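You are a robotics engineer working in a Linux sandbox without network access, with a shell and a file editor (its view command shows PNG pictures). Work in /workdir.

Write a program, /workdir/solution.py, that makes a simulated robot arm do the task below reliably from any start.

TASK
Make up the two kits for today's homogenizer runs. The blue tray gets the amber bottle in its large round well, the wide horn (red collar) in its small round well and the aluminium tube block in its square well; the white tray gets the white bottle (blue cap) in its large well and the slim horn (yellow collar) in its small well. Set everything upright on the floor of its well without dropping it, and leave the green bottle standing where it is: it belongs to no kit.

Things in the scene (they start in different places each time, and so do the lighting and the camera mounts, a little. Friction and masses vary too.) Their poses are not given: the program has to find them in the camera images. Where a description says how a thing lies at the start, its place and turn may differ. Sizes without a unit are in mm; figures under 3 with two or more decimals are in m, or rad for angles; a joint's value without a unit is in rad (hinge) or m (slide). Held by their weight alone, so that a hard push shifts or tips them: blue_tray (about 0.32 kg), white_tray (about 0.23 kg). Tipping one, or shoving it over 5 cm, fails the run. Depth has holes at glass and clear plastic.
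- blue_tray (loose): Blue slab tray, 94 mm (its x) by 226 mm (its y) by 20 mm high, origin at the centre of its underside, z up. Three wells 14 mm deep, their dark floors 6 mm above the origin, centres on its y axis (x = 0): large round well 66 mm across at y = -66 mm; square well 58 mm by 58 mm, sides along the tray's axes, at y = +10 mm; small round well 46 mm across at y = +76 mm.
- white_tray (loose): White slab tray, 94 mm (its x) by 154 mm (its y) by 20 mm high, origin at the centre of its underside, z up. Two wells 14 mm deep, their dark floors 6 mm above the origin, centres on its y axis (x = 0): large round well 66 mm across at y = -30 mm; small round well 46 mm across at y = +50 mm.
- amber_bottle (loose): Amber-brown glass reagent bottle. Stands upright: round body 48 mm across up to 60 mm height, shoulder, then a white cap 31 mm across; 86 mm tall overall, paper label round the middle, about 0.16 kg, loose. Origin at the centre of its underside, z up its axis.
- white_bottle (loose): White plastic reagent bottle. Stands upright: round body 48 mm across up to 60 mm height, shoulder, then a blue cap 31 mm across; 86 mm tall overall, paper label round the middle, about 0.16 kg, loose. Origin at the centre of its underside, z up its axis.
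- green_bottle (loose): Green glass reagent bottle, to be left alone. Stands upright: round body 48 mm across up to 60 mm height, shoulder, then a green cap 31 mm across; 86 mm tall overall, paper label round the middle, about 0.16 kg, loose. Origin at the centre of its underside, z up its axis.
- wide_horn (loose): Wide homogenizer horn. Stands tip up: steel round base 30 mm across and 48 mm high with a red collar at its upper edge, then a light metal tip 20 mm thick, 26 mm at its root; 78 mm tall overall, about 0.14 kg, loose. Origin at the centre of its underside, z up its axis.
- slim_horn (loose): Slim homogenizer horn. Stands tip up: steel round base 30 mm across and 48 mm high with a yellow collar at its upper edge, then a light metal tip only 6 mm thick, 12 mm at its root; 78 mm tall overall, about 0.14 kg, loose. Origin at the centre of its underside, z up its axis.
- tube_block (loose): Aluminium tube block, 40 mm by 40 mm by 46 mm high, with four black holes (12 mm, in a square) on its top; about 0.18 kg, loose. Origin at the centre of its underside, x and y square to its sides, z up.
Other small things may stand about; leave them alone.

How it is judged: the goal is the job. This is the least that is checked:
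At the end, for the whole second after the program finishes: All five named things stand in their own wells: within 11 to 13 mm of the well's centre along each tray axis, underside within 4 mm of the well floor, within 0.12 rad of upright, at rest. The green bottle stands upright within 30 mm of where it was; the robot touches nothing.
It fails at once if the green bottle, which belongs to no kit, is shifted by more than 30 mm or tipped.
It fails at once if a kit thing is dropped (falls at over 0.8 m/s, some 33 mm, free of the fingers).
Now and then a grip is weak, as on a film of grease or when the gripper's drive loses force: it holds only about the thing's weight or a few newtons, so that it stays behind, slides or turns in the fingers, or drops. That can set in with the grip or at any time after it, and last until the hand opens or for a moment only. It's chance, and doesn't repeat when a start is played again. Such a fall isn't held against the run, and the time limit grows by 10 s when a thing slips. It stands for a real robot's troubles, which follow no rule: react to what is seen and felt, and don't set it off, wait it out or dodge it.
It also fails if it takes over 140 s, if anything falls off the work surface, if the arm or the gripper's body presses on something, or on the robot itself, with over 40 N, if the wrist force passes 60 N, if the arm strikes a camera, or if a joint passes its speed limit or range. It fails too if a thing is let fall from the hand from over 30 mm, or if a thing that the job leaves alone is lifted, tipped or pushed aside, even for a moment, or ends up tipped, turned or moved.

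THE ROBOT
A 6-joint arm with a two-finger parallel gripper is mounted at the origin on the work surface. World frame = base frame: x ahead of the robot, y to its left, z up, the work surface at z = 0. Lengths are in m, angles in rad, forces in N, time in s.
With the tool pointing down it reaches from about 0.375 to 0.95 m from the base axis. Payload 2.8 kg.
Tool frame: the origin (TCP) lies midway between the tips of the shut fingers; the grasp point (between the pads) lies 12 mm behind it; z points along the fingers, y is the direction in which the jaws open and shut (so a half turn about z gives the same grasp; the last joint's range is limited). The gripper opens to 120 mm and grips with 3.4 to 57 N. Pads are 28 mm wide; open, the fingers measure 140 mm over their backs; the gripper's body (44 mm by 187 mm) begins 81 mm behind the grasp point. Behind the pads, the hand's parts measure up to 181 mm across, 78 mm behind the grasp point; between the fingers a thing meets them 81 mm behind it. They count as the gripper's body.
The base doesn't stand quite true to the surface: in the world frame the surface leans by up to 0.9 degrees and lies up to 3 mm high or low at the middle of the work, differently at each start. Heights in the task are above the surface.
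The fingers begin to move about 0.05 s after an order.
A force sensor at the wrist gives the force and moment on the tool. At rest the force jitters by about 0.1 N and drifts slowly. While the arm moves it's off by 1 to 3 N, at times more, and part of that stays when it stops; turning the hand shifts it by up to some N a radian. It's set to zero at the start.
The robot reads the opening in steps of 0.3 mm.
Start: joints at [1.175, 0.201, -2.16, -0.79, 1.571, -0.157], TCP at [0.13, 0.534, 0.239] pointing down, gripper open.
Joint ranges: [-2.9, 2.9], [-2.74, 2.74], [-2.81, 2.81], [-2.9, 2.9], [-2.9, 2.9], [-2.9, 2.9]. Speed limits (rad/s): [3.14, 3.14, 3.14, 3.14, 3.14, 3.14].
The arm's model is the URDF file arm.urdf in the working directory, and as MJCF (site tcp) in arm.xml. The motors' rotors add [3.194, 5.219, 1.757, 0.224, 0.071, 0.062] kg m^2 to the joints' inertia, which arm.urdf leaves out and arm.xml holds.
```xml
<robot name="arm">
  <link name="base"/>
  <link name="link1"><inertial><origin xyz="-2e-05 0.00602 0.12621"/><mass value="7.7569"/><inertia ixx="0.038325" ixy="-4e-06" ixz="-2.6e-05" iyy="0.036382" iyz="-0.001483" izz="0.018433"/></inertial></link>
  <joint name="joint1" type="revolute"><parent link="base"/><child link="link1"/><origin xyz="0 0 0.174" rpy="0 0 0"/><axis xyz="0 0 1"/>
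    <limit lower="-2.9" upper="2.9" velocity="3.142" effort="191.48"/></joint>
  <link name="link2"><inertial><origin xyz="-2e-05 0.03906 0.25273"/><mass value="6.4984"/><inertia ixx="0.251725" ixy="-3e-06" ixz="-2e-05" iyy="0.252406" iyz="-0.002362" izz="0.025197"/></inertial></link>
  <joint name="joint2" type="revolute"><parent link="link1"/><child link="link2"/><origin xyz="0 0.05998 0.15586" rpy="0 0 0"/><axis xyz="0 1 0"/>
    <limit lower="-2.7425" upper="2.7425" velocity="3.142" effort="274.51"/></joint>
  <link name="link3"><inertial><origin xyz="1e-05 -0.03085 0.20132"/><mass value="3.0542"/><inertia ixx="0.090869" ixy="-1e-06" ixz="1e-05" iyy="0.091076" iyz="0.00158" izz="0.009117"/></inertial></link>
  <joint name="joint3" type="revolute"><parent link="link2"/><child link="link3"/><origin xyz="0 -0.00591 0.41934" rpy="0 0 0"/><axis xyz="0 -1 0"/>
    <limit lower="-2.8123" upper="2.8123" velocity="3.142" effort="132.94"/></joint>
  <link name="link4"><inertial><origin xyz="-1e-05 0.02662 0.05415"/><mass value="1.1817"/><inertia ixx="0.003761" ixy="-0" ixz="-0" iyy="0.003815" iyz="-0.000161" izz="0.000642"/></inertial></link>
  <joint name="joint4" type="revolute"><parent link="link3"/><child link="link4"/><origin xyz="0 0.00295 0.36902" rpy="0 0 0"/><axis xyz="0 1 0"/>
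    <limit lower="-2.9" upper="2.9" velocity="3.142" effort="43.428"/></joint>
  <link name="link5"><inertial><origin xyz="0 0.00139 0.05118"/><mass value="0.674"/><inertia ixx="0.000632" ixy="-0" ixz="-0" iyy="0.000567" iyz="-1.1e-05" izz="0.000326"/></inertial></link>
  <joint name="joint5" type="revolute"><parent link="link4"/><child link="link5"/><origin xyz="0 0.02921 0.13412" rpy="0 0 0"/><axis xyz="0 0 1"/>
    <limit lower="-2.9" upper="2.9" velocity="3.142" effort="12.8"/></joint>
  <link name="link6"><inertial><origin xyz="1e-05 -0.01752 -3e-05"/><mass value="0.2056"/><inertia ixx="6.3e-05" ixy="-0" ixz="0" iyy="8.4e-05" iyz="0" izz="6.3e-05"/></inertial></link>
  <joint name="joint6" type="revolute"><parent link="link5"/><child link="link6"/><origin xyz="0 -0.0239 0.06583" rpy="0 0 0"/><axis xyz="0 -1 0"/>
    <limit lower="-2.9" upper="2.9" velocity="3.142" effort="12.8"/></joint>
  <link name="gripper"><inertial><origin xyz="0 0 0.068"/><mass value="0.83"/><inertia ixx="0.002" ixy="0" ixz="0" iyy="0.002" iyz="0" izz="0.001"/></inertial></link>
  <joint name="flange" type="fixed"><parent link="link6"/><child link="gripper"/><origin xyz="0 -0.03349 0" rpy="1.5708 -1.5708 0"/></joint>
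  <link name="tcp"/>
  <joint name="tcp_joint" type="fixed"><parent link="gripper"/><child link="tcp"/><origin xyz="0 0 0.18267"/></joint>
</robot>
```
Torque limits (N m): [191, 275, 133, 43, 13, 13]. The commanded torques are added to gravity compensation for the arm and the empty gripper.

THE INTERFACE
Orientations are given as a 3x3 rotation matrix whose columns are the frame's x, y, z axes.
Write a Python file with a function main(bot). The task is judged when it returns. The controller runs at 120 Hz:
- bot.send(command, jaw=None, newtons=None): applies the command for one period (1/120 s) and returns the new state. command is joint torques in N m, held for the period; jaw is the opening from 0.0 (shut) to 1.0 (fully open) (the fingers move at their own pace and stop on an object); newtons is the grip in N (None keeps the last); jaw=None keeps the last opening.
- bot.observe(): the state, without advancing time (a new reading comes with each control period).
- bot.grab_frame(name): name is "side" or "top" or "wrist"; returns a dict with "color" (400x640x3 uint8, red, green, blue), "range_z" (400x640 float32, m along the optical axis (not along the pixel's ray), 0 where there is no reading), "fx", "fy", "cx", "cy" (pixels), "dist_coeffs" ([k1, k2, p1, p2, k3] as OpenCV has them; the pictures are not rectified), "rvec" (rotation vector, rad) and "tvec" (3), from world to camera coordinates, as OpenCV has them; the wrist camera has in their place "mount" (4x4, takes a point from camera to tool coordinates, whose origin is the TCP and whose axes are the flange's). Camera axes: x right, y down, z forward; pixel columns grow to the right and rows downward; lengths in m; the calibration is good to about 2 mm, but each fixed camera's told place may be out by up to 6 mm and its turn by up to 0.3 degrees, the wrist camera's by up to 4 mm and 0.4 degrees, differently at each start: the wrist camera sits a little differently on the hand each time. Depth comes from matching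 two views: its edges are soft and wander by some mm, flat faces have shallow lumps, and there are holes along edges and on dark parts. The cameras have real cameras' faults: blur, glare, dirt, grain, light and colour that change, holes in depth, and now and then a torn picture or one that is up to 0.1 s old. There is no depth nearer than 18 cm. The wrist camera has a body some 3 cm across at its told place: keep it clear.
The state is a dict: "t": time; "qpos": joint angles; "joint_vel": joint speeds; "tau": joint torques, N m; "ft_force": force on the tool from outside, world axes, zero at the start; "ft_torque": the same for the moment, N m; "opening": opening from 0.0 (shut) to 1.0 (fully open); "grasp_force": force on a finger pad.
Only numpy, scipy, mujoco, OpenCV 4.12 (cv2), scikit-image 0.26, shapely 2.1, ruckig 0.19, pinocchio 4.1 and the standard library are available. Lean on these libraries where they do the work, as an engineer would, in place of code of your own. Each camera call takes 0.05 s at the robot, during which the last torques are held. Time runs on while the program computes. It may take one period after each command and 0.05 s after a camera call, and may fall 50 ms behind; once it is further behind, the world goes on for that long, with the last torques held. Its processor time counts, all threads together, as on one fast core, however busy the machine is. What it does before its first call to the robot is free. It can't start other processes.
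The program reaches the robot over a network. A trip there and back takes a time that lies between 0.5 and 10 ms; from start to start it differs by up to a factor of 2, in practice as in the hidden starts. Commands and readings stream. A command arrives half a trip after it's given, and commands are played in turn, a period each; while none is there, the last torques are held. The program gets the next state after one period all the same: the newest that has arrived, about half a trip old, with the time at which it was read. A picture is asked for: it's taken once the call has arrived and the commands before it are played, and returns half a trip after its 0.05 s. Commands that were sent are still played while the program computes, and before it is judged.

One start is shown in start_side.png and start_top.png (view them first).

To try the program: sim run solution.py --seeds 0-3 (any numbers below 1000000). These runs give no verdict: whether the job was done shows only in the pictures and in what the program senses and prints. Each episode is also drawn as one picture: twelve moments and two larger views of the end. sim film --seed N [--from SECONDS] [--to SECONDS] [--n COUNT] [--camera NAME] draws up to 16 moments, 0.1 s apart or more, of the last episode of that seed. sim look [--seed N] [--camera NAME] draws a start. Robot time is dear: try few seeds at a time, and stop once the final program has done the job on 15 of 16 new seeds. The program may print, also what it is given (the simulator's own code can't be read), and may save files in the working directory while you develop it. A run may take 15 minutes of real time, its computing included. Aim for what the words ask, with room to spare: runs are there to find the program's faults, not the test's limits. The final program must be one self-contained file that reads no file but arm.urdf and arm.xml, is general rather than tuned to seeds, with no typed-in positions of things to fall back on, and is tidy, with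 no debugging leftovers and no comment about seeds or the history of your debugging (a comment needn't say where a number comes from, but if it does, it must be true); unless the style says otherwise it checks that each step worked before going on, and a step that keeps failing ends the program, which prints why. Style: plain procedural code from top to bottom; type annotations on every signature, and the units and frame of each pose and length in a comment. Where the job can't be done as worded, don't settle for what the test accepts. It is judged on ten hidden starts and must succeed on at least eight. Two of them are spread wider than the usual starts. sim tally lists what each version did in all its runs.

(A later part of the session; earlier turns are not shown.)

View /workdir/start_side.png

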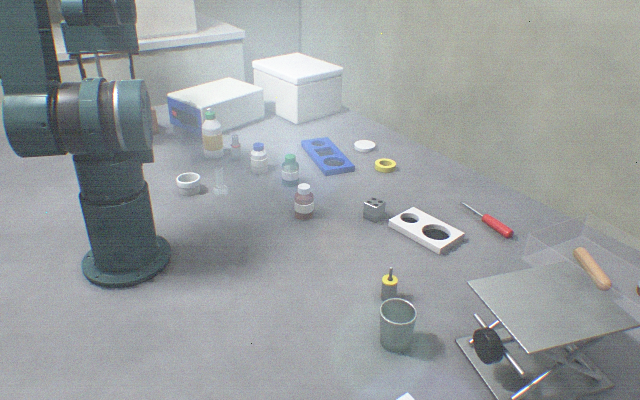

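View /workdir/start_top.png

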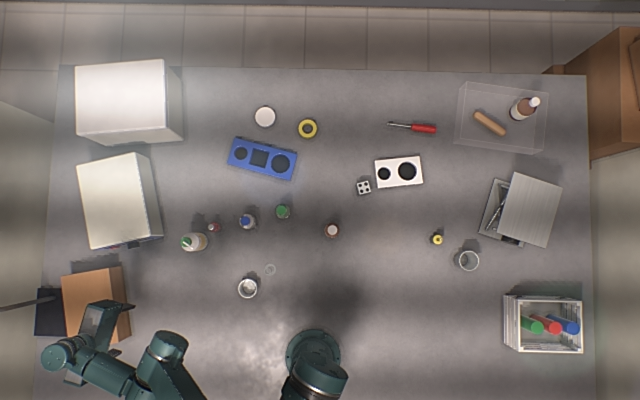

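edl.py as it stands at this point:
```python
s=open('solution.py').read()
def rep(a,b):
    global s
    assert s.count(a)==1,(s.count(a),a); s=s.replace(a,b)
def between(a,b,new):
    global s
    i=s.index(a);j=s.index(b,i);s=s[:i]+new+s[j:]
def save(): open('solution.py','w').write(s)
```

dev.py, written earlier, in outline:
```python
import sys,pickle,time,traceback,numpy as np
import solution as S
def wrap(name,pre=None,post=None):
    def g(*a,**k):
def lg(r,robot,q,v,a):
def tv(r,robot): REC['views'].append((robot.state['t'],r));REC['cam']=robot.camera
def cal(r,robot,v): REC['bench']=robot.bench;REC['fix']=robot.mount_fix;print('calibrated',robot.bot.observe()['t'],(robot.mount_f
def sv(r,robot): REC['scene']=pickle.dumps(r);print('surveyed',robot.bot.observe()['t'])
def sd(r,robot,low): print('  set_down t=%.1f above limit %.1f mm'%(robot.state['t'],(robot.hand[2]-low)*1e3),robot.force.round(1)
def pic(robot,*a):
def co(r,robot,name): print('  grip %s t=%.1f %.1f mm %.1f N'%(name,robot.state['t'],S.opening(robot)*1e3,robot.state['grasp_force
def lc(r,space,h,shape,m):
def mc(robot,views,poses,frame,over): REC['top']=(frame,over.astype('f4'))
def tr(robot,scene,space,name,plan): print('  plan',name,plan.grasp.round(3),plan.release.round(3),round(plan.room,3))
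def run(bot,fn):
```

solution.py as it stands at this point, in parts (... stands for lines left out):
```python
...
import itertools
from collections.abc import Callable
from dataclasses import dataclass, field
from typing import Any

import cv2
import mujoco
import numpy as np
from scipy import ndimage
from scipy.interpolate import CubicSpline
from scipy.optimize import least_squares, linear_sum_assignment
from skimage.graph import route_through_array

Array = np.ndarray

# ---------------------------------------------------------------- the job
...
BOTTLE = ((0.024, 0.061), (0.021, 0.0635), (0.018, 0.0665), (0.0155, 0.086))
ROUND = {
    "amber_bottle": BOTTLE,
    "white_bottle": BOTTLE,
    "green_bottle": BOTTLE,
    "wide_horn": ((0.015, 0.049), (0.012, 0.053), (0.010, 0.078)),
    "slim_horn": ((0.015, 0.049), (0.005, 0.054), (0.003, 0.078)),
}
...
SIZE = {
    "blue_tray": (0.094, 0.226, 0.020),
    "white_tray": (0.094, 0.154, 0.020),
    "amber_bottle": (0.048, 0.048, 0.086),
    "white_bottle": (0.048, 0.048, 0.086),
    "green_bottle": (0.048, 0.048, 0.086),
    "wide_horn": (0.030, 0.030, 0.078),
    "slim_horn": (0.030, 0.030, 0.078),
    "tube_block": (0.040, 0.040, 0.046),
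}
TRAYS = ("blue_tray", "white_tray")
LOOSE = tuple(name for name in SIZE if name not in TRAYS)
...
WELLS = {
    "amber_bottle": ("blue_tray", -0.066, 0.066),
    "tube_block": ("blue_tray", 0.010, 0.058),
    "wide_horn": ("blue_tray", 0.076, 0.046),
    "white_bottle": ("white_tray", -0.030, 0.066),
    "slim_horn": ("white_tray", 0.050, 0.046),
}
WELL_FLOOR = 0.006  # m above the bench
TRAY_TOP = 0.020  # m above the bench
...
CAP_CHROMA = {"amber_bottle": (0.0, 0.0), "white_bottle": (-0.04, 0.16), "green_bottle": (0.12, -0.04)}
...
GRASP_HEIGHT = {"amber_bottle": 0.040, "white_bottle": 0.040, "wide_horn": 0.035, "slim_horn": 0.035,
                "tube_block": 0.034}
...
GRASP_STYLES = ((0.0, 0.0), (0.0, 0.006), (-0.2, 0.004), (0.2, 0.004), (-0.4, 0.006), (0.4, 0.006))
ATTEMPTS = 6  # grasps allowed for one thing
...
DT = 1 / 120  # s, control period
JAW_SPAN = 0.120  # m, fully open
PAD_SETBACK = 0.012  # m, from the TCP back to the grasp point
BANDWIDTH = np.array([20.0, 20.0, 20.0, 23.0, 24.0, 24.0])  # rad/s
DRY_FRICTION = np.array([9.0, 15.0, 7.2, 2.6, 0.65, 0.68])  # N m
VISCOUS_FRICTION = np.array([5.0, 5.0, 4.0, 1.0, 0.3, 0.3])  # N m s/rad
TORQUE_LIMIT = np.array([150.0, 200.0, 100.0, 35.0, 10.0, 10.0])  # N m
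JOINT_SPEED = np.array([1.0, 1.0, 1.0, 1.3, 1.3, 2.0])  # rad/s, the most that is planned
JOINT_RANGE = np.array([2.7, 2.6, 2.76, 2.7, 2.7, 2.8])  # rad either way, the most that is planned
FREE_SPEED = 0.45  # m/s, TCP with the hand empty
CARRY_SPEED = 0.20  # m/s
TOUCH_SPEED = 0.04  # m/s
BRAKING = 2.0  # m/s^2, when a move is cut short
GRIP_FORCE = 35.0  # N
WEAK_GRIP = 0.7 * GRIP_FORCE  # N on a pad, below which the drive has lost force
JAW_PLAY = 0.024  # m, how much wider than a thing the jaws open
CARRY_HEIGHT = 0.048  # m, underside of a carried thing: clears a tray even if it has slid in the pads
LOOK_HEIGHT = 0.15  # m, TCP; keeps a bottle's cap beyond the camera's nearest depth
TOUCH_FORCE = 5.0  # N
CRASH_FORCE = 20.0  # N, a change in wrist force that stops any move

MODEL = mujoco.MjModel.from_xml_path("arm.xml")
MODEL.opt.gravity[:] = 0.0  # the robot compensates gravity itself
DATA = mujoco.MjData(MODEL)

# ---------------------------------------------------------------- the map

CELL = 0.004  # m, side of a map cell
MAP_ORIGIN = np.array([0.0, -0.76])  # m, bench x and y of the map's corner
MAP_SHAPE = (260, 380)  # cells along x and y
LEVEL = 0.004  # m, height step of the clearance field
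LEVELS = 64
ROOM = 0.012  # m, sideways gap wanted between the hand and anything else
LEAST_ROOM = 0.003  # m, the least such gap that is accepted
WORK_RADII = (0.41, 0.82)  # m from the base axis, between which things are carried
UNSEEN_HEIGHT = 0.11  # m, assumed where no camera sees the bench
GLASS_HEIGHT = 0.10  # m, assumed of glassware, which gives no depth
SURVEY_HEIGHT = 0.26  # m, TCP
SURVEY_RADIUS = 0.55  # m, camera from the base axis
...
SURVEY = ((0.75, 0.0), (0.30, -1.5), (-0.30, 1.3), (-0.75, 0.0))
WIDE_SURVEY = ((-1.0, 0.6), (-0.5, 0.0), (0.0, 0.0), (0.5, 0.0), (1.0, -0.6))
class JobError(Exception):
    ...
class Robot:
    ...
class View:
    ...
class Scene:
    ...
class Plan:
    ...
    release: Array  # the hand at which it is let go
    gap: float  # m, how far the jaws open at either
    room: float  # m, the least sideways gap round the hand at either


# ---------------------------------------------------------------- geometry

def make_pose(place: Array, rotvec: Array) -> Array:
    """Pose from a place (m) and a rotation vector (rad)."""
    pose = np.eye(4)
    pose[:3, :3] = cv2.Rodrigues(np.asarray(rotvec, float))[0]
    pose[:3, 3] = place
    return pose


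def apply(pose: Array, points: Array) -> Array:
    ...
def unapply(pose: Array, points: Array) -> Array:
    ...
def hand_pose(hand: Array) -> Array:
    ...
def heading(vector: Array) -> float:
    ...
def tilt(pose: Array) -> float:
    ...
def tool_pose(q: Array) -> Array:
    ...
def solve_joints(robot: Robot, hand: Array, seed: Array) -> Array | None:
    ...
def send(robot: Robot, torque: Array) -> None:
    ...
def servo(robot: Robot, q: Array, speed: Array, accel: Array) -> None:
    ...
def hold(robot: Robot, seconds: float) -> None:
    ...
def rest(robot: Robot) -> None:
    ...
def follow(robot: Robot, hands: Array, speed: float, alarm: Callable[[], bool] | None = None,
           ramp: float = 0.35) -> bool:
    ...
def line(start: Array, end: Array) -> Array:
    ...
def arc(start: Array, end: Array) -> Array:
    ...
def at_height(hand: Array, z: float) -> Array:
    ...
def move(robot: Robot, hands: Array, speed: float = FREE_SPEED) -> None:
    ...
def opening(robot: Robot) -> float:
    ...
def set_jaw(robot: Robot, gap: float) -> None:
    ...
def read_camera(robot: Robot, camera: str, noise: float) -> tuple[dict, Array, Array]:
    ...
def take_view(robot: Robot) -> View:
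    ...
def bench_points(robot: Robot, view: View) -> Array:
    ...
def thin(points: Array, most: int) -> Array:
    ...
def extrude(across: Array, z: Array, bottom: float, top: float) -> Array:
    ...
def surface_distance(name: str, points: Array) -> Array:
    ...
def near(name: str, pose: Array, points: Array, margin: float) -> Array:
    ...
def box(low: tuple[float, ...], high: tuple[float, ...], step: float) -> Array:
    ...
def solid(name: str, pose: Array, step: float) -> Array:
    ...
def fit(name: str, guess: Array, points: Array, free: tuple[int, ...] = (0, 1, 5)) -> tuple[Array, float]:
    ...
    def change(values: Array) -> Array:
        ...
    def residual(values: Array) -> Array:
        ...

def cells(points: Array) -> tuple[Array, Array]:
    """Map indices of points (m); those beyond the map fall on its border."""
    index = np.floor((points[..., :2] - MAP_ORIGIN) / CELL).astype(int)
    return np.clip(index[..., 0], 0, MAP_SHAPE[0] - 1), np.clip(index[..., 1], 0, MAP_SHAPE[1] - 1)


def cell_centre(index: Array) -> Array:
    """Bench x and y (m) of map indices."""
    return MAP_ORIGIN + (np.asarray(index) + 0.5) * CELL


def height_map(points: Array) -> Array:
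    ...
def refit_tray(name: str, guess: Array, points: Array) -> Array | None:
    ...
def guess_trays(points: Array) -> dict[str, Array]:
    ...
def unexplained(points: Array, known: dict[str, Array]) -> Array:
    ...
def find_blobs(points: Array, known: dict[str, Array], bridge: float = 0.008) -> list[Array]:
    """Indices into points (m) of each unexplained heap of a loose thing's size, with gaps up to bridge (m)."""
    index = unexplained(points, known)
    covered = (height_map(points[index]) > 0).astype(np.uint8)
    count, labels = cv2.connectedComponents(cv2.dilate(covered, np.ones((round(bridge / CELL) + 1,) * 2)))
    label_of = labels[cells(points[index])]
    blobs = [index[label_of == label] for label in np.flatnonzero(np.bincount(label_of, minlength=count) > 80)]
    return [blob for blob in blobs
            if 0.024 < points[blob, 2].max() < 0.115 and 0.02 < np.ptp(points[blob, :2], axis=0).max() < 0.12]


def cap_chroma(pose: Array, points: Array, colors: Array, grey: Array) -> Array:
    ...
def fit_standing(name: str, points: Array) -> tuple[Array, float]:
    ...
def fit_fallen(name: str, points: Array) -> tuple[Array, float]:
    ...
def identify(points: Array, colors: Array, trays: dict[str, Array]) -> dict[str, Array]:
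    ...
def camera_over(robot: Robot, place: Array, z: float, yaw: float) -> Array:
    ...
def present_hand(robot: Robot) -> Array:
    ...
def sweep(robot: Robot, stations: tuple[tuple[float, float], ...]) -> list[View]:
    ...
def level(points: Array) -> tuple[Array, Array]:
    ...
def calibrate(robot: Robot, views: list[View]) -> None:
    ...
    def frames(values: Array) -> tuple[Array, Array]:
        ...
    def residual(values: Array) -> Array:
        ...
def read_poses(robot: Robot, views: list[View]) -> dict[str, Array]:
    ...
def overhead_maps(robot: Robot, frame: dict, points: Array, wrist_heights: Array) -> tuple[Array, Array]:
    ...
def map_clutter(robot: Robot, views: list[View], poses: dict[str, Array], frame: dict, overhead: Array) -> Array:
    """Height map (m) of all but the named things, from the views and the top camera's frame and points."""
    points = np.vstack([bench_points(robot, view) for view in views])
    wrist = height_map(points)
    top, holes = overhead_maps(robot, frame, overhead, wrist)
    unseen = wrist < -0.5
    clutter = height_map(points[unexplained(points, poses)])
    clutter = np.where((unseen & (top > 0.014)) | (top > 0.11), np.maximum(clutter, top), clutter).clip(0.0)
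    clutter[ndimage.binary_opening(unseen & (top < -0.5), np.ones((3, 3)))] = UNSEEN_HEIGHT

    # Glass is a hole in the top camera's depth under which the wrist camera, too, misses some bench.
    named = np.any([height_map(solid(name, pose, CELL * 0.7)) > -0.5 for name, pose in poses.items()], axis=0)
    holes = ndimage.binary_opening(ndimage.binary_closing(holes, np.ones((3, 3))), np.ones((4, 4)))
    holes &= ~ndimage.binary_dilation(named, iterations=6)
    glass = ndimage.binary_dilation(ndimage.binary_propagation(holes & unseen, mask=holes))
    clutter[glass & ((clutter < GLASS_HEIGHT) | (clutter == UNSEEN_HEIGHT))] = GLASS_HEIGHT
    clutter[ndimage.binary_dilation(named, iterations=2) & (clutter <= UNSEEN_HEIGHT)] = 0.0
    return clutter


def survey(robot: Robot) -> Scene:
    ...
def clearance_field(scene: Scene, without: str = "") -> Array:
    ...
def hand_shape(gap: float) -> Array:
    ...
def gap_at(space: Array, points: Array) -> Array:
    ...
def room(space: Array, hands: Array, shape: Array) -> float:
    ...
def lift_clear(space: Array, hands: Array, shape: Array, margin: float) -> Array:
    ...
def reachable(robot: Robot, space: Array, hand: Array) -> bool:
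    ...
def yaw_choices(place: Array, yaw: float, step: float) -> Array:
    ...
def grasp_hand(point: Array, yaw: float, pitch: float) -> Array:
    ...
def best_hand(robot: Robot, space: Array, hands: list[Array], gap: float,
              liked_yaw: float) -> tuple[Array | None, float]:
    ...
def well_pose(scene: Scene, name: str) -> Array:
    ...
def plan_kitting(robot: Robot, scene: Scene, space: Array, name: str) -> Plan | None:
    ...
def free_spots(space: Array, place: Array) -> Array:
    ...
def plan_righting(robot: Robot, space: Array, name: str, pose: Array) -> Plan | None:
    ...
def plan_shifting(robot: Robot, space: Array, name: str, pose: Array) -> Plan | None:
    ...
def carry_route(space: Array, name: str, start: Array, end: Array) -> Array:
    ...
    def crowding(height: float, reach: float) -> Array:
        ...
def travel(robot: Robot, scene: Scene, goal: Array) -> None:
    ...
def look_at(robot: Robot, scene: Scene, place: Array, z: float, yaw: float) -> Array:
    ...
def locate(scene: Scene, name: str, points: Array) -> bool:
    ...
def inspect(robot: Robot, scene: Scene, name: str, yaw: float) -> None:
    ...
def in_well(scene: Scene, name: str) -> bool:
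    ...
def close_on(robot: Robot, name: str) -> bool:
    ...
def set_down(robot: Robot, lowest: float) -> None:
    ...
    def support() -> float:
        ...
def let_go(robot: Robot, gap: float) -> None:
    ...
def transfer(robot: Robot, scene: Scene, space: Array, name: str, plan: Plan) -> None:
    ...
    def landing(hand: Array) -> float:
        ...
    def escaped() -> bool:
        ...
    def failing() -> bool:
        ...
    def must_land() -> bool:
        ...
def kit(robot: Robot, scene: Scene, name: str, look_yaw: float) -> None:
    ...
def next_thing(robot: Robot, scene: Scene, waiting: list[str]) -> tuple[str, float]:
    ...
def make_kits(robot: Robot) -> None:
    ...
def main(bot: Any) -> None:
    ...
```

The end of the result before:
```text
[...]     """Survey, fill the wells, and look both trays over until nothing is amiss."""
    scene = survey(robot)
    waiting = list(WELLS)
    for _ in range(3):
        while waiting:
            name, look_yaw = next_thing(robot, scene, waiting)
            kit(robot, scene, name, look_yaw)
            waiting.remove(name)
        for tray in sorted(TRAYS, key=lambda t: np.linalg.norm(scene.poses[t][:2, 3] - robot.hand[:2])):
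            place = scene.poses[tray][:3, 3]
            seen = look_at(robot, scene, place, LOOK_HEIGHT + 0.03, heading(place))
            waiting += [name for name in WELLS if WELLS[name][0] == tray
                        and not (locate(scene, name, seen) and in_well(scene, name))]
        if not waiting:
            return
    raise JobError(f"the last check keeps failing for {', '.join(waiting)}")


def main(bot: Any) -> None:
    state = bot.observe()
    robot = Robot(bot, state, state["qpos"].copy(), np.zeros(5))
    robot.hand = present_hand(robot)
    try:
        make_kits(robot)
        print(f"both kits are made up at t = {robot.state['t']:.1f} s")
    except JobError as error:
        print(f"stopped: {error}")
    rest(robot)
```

```bash
cd /workdir; python - <<'E'
from edl import *
rep('''    index = unexplained(points, known)
    covered''','''    index = unexplained(points, known)
    index = index[points[index, 2] < 0.125]  # what overhangs a thing is no part of its heap
    covered''')
rep('''    clutter = height_map(points[unexplained(points, poses)])
''','''    clutter = height_map(points[unexplained(points, poses)])
    clutter[ndimage.convolve((clutter > 0).astype(int), np.ones((3, 3), int)) < 2] = 0.0  # lone specks
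''')
rep("def make_pose(place: Array, rotvec: Array)","def make_pose(place: ArrayLike, rotvec: ArrayLike)")
rep("def cell_centre(index: Array)","def cell_centre(index: ArrayLike)")
rep("from scipy import ndimage\n","from numpy.typing import ArrayLike\nfrom scipy import ndimage\n")
rep("LEVELS = 64\n","LEVELS = 64  # height steps in the clearance field\n")
rep("TOUCH_FORCE = 5.0  # N\n","TOUCH_FORCE = 5.0  # N, support that shows a thing has been set down\n")
save()
E
cat > dev_rim.py <<'E'
import sys;sys.path.insert(0,'/workdir')
from dev import *
def main(bot):
    rng=np.random.default_rng(int(abs(bot.grab_frame('top')['tvec'][1])*1e6));odd=rng.integers(2)
    p0=S.plan_kitting;t0=S.transfer;todo=['amber_bottle','slim_horn','tube_block'] if bot.grab_frame('top')['tvec'][0]*1e6%2<1 else ['white_bottle','wide_horn','amber_bottle']
    def transfer(robot,scene,space,name,plan):
        print('   pose',name,scene.poses[name][:3,3].round(3),'tilt %.2f'%S.tilt(scene.poses[name]))
        if name in todo:
            todo.remove(name);d=rng.uniform(.013,.02)*rng.choice([-1,1]);plan.release[:2]+=d*S.well_pose(scene,name)[:2,0];print('RIM',name,round(d,3))
        t0(robot,scene,space,name,plan)
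    S.transfer=transfer
    run(bot,S.main)
E
cat > dev_wide.py <<'E'
import sys;sys.path.insert(0,'/workdir')
from dev import *
def main(bot):
    r0=S.read_poses
    S.read_poses=lambda robot,views:{} if len(views)<5 else r0(robot,views)
    k0=S.kit;st=[(.4,.006),(-.4,.006),(.2,.004),(-.2,.004),(.4,.006)]
    def kit(robot,scene,name,yaw):
        S.GRASP_STYLES=(st.pop() if st else (0,0),(0.,0.));k0(robot,scene,name,yaw)
    S.kit=kit
    run(bot,S.main)
E
sim run dev_rim.py --seeds 12-13 2>&1 | grep -v "carry z 0.07"; sim run dev_wide.py --seeds 14 2>&1 | grep -v "carry z 0.07"
```

```text
seed 12: ran (58.92 s, 2.38 s of it while the program computed)
  peaks (forces smoothed over 0.04 s; joint_speed as a share of its limit): {'wrist_N': 8.9, 'joint_speed': 0.64}
  printed:
    tag 02887
    calibrated 7.575 [-1.6  0.7  0. ]
    surveyed 8.0583
       pose wide_horn [ 0.466 -0.134 -0.   ] tilt 0.00
      plan wide_horn [ 0.466 -0.134  0.023 -0.603  0.   ] [ 0.694  0.     0.029 -0.507  0.   ] 0.029
      grip wide_horn t=11.5 29.5 mm 35.0 N [0.4 1.2 0. ]
      set_down t=16.4 above limit 4.3 mm [-1.2  1.3  2.7]
    wide_horn stands in its well, off by [ 1.2  0.9 -0.1] mm, at t = 18.5 s
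       pose amber_bottle [ 0.541 -0.072  0.   ] tilt 0.00
    RIM amber_bottle -0.017
      plan amber_bottle [ 0.541 -0.072  0.028 -0.457  0.   ] [ 0.655 -0.137  0.034 -0.334  0.   ] 0.077
      grip amber_bottle t=21.8 47.2 mm 35.0 N [0.2 0.8 0.3]
      set_down t=25.1 above limit 17.8 mm [-4.3  2.8  7.4]
    amber_bottle is not where it should be: searching the bench
    amber_bottle is not where it should be: searching the bench
    amber_bottle is not where it should be: searching the bench
    stopped: cannot see amber_bottle in a pose from which it can be taken
seed 13: ran (68.23 s, 2.57 s of it while the program computed)
  peaks (forces smoothed over 0.04 s; joint_speed as a share of its limit): {'wrist_N': 10.94, 'joint_speed': 0.65}
  printed:
    tag 13804
    calibrated 7.5667 [-0.7 -2.   0.1]
    surveyed 8.0167
       pose slim_horn [ 0.501 -0.413 -0.001] tilt 0.00
    RIM slim_horn -0.02
      plan slim_horn [ 0.501 -0.413  0.022 -1.284  0.   ] [ 0.686  0.186  0.029 -1.295  0.   ] 0.036
      grip slim_horn t=11.3 29.5 mm 35.0 N [3.5 0.6 0.1]
      set_down t=17.7 above limit 18.3 mm [ 0.3 -0.3  4.9]
    slim_horn has fallen: standing it up
       pose slim_horn [0.688 0.186 0.019] tilt 1.20
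      plan slim_horn [ 0.713  0.18   0.03  -0.212 -0.598] [ 0.453  0.068  0.028 -1.047  0.598] 0.103
      grip slim_horn t=22.4 29.2 mm 35.0 N [4.8 1.1 0.4]
      set_down t=27.5 above limit 6.6 mm [2.7 1.5 1.2]
       pose slim_horn [ 0.457  0.065 -0.   ] tilt 0.00
      plan slim_horn [ 0.457  0.065  0.023 -1.046  0.   ] [ 0.706  0.182  0.029 -0.949  0.   ] 0.074
      grip slim_horn t=32.0 29.5 mm 35.0 N [ 3.5  0.5 -0.2]
      set_down t=36.7 above limit 3.5 mm [-2.3 -0.5  9.2]
    slim_horn stands in its well, off by [ 0.3  0.8 -0.4] mm, at t = 38.7 s
       pose tube_block [ 0.567  0.173 -0.   ] tilt 0.00
    RIM tube_block 0.018
      plan tube_block [ 0.567  0.173  0.022 -0.081  0.   ] [ 0.663 -0.142  0.028 -0.121  0.   ] 0.061
      grip tube_block t=42.1 40.0 mm 34.9 N [ 2.1  1.3 -0.1]
      set_down t=46.5 above limit 18.6 mm [-1.6  2.3  6. ]
    tube_block has fallen: standing it up
       pose tube_block [ 0.622 -0.139  0.011] tilt 0.43
      plan tube_block [ 0.631 -0.14   0.031 -0.115 -0.432] [ 0.482 -0.31   0.022  0.     0.   ] 0.076
      grip tube_block t=51.0 40.0 mm 35.0 N [ 3.9  1.4 -0.3]
      set_down t=55.5 above limit 0.0 mm [ 1.6  1.1 -1.7]
    tube_block is not where it should be: searching the bench
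    tube_block has fallen: standing it up
    stopped: the hand has no room to move tube_block
seed 12 drawn, picture: /workdir/pics/film_20_12.png
seed 13 drawn, picture: /workdir/pics/film_20_13.png
2 run
seed 14: ran (70.39 s, 3.27 s of it while the program computed)
  peaks (forces smoothed over 0.04 s; joint_speed as a share of its limit): {'wrist_N': 11.39, 'joint_speed': 0.64}
  printed:
    tag 11930
    calibrated 7.475 [ 1.2 -0.8 -0.1]
    surveyed 14.5083
      plan slim_horn [0.406 0.378 0.03  0.677 0.4  ] [0.628 0.222 0.036 0.631 0.4  ] 0.04
      grip slim_horn t=18.2 29.2 mm 35.0 N [-0.   0.5 -0.5]
      set_down t=22.7 above limit 6.2 mm [-1.  -0.6  1.7]
    slim_horn stands in its well, off by [ 1.2  0.3 -0.1] mm, at t = 25.1 s
      plan tube_block [ 0.5    0.176  0.027  1.452 -0.2  ] [ 0.606 -0.124  0.032  1.749 -0.2  ] 0.03
      grip tube_block t=28.4 40.3 mm 34.5 N [-0.1 -0.4 -0.2]
      set_down t=33.4 above limit 5.6 mm [-2.9  1.6  6.4]
    tube_block stands in its well, off by [ 1.4 -1.4  0.4] mm, at t = 35.5 s
      plan white_bottle [ 0.6   -0.308  0.032  1.559  0.2  ] [0.632 0.142 0.038 1.504 0.2  ] 0.049
      carry z 0.080 (+0.00) len 0.54
      grip white_bottle t=38.7 47.5 mm 35.0 N [0.4 0.1 0.2]
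      set_down t=44.5 above limit 5.6 mm [-4.  -1.3  7.9]
    white_bottle stands in its well, off by [ 0.5 -0.2  0.3] mm, at t = 46.6 s
      plan wide_horn [ 0.473 -0.074  0.03   1.478 -0.4  ] [ 0.595 -0.061  0.036  1.75  -0.4  ] 0.026
      grip wide_horn t=50.1 29.2 mm 35.0 N [ 0.2 -0.5  0. ]
      set_down t=53.8 above limit 6.9 mm [-1.9  1.   3.6]
    wide_horn stands in its well, off by [-1.1  0.   0.3] mm, at t = 56.0 s
      plan amber_bottle [ 0.484 -0.241  0.035  1.535  0.4  ] [ 0.619 -0.191  0.041  1.575  0.4  ] 0.032
      carry z 0.083 (+0.00) len 0.16
      grip amber_bottle t=59.4 47.5 mm 35.0 N [ 0.1  0.1 -0.5]
      set_down t=63.3 above limit 7.4 mm [-2.7 -0.2  5.3]
    amber_bottle stands in its well, off by [-0.1 -1.9  0.4] mm, at t = 65.4 s
    both kits are made up at t = 69.0 s
seed 14 drawn, picture: /workdir/pics/film_21_14.png
1 run
```

View /workdir/pics/film_20_12.png

```bash
cd /workdir; sim film --seed 13 --from 46 --to 58 --n 16 --camera wrist; cat > o7.py <<'E'
from solution import *
import pickle,sys
np.set_printoptions(precision=3,suppress=True,linewidth=170)
def load(tag):
    R=pickle.load(open(f'data/r{tag}.pkl','rb'));sc=pickle.loads(R['scene']);return R,sc,Robot(None,None,None,np.zeros(5),R['bench'],R['fix'])
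if __name__=='__main__':
  for tag,n,done,t0,t1 in(('02887','amber_bottle',['wide_horn'],26,33),('13804','tube_block',['slim_horn'],47,70)):
    R,sc,r=load(tag)
    for m in done:sc.poses[m]=well_pose(sc,m)
    print('well',well_pose(sc,n)[:3,3])
    for t,v in R['views']:
        if t0<t<t1:
            v.points=v.points.astype(float);P=bench_points(r,v);P=P[P[:,2]>ndimage.grey_dilation(np.where(sc.clutter==UNSEEN_HEIGHT,0,sc.clutter),3)[cells(P)]+.006]
            for b in find_blobs(P,{k:p for k,p in sc.poses.items() if k!=n},.032):
                Q=P[b];a=fit_standing(n,Q);f=fit_fallen(n,Q);print(t,len(Q),Q.mean(0),np.ptp(Q,axis=0),'stand',round(a[1],2),'fallen',round(f[1],2),f[0][:3,3],round(tilt(f[0]),2),round(heading(f[0][:,2]),2))
E
python o7.py
```

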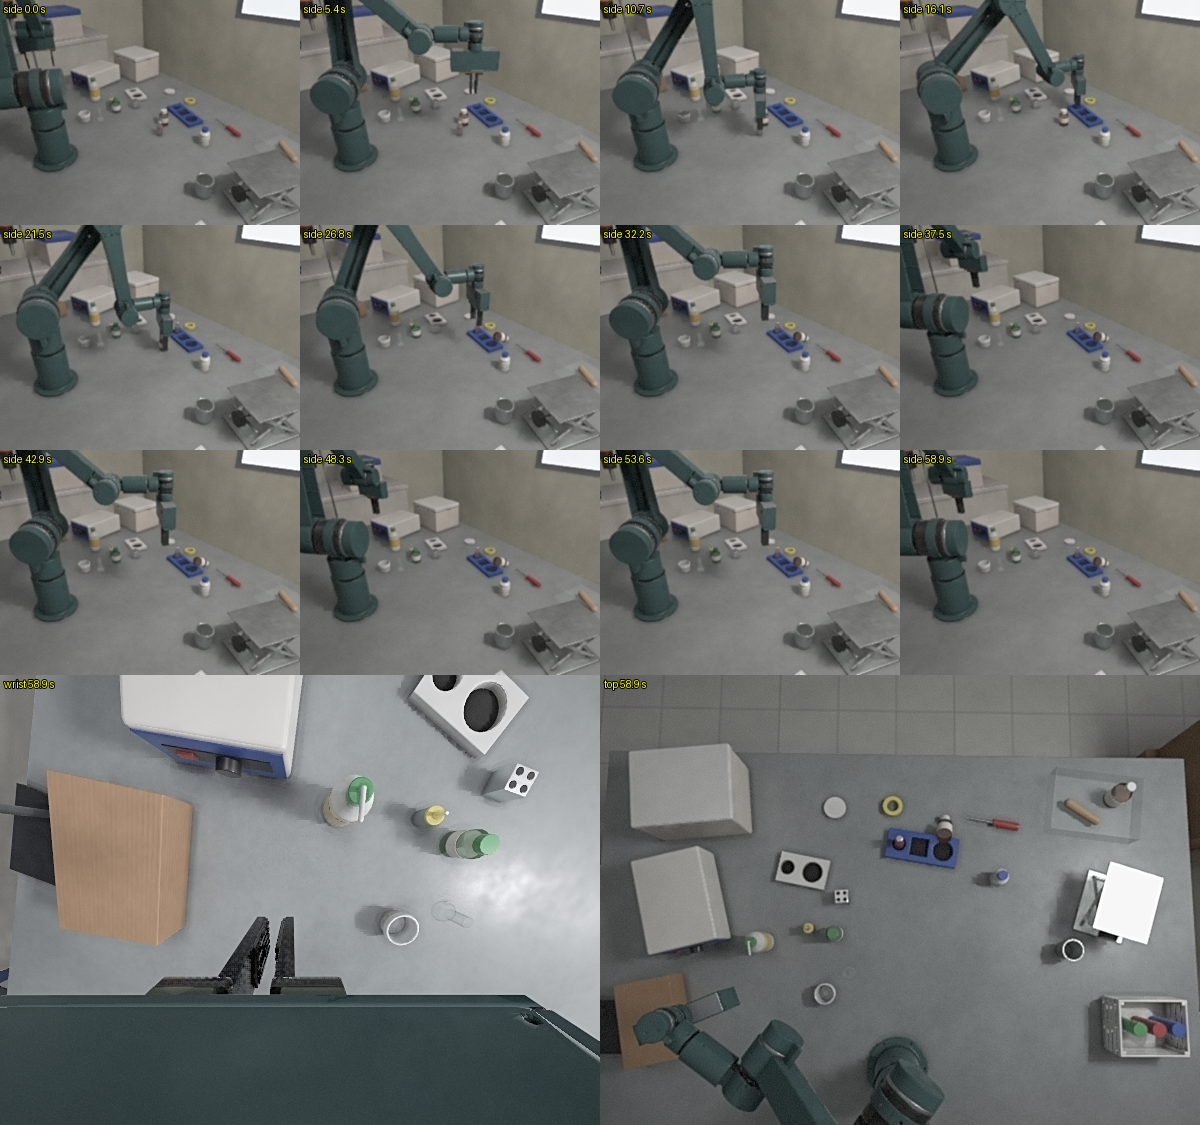

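```text
picture: /workdir/pics/part_2_13.png
well [ 0.672 -0.14   0.006]
27.2 1093 [ 0.742 -0.144  0.047] [0.075 0.047 0.043] stand 0.0 fallen 0.0 [0. 0. 0.] 0.0 0.0
29.1667 458 [ 0.744 -0.143  0.047] [0.072 0.045 0.042] stand 0.0 fallen 0.0 [0. 0. 0.] 0.0 0.0
30.8583 105 [ 0.426 -0.633  0.066] [0.1   0.116 0.07 ] stand 0.12 fallen 0.63 [ 0.439 -0.605  0.052] 1.49 -2.02
32.1333 754 [ 0.733 -0.145  0.046] [0.077 0.05  0.049] stand 0.0 fallen 0.0 [0. 0. 0.] 0.0 0.0
well [ 0.646 -0.14   0.006]
48.5833 995 [ 0.64  -0.14   0.052] [0.054 0.043 0.024] stand 0.5 fallen 0.99 [ 0.622 -0.139  0.011] 0.43 -0.12
57.6083 958 [ 0.485 -0.31   0.04 ] [0.046 0.04  0.006] stand 0.0 fallen 0.0 [0. 0. 0.] 0.0 0.0
59.2417 447 [ 0.485 -0.309  0.04 ] [0.044 0.039 0.007] stand 0.0 fallen 0.0 [0. 0. 0.] 0.0 0.0
60.425 741 [ 0.078 -0.823  0.087] [0.053 0.095 0.059] stand 0.0 fallen 0.67 [ 0.079 -0.812  0.053] 0.02 -0.22
60.425 823 [ 0.48  -0.313  0.037] [0.049 0.041 0.034] stand 0.0 fallen 0.0 [0. 0. 0.] 0.0 0.0
61.7167 453 [ 0.485 -0.31   0.04 ] [0.042 0.037 0.007] stand 0.0 fallen 0.0 [0. 0. 0.] 0.0 0.0
62.9083 625 [ 0.485 -0.302  0.034] [0.042 0.042 0.034] stand 0.0 fallen 0.0 [0. 0. 0.] 0.0 0.0
64.1 554 [ 0.484 -0.298  0.031] [0.042 0.041 0.034] stand 0.0 fallen 0.0 [0. 0. 0.] 0.0 0.0
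66.7583 224 [0.467 0.443 0.107] [0.027 0.028 0.016] stand 0.0 fallen 1.0 [0.452 0.416 0.071] 0.89 0.78
```

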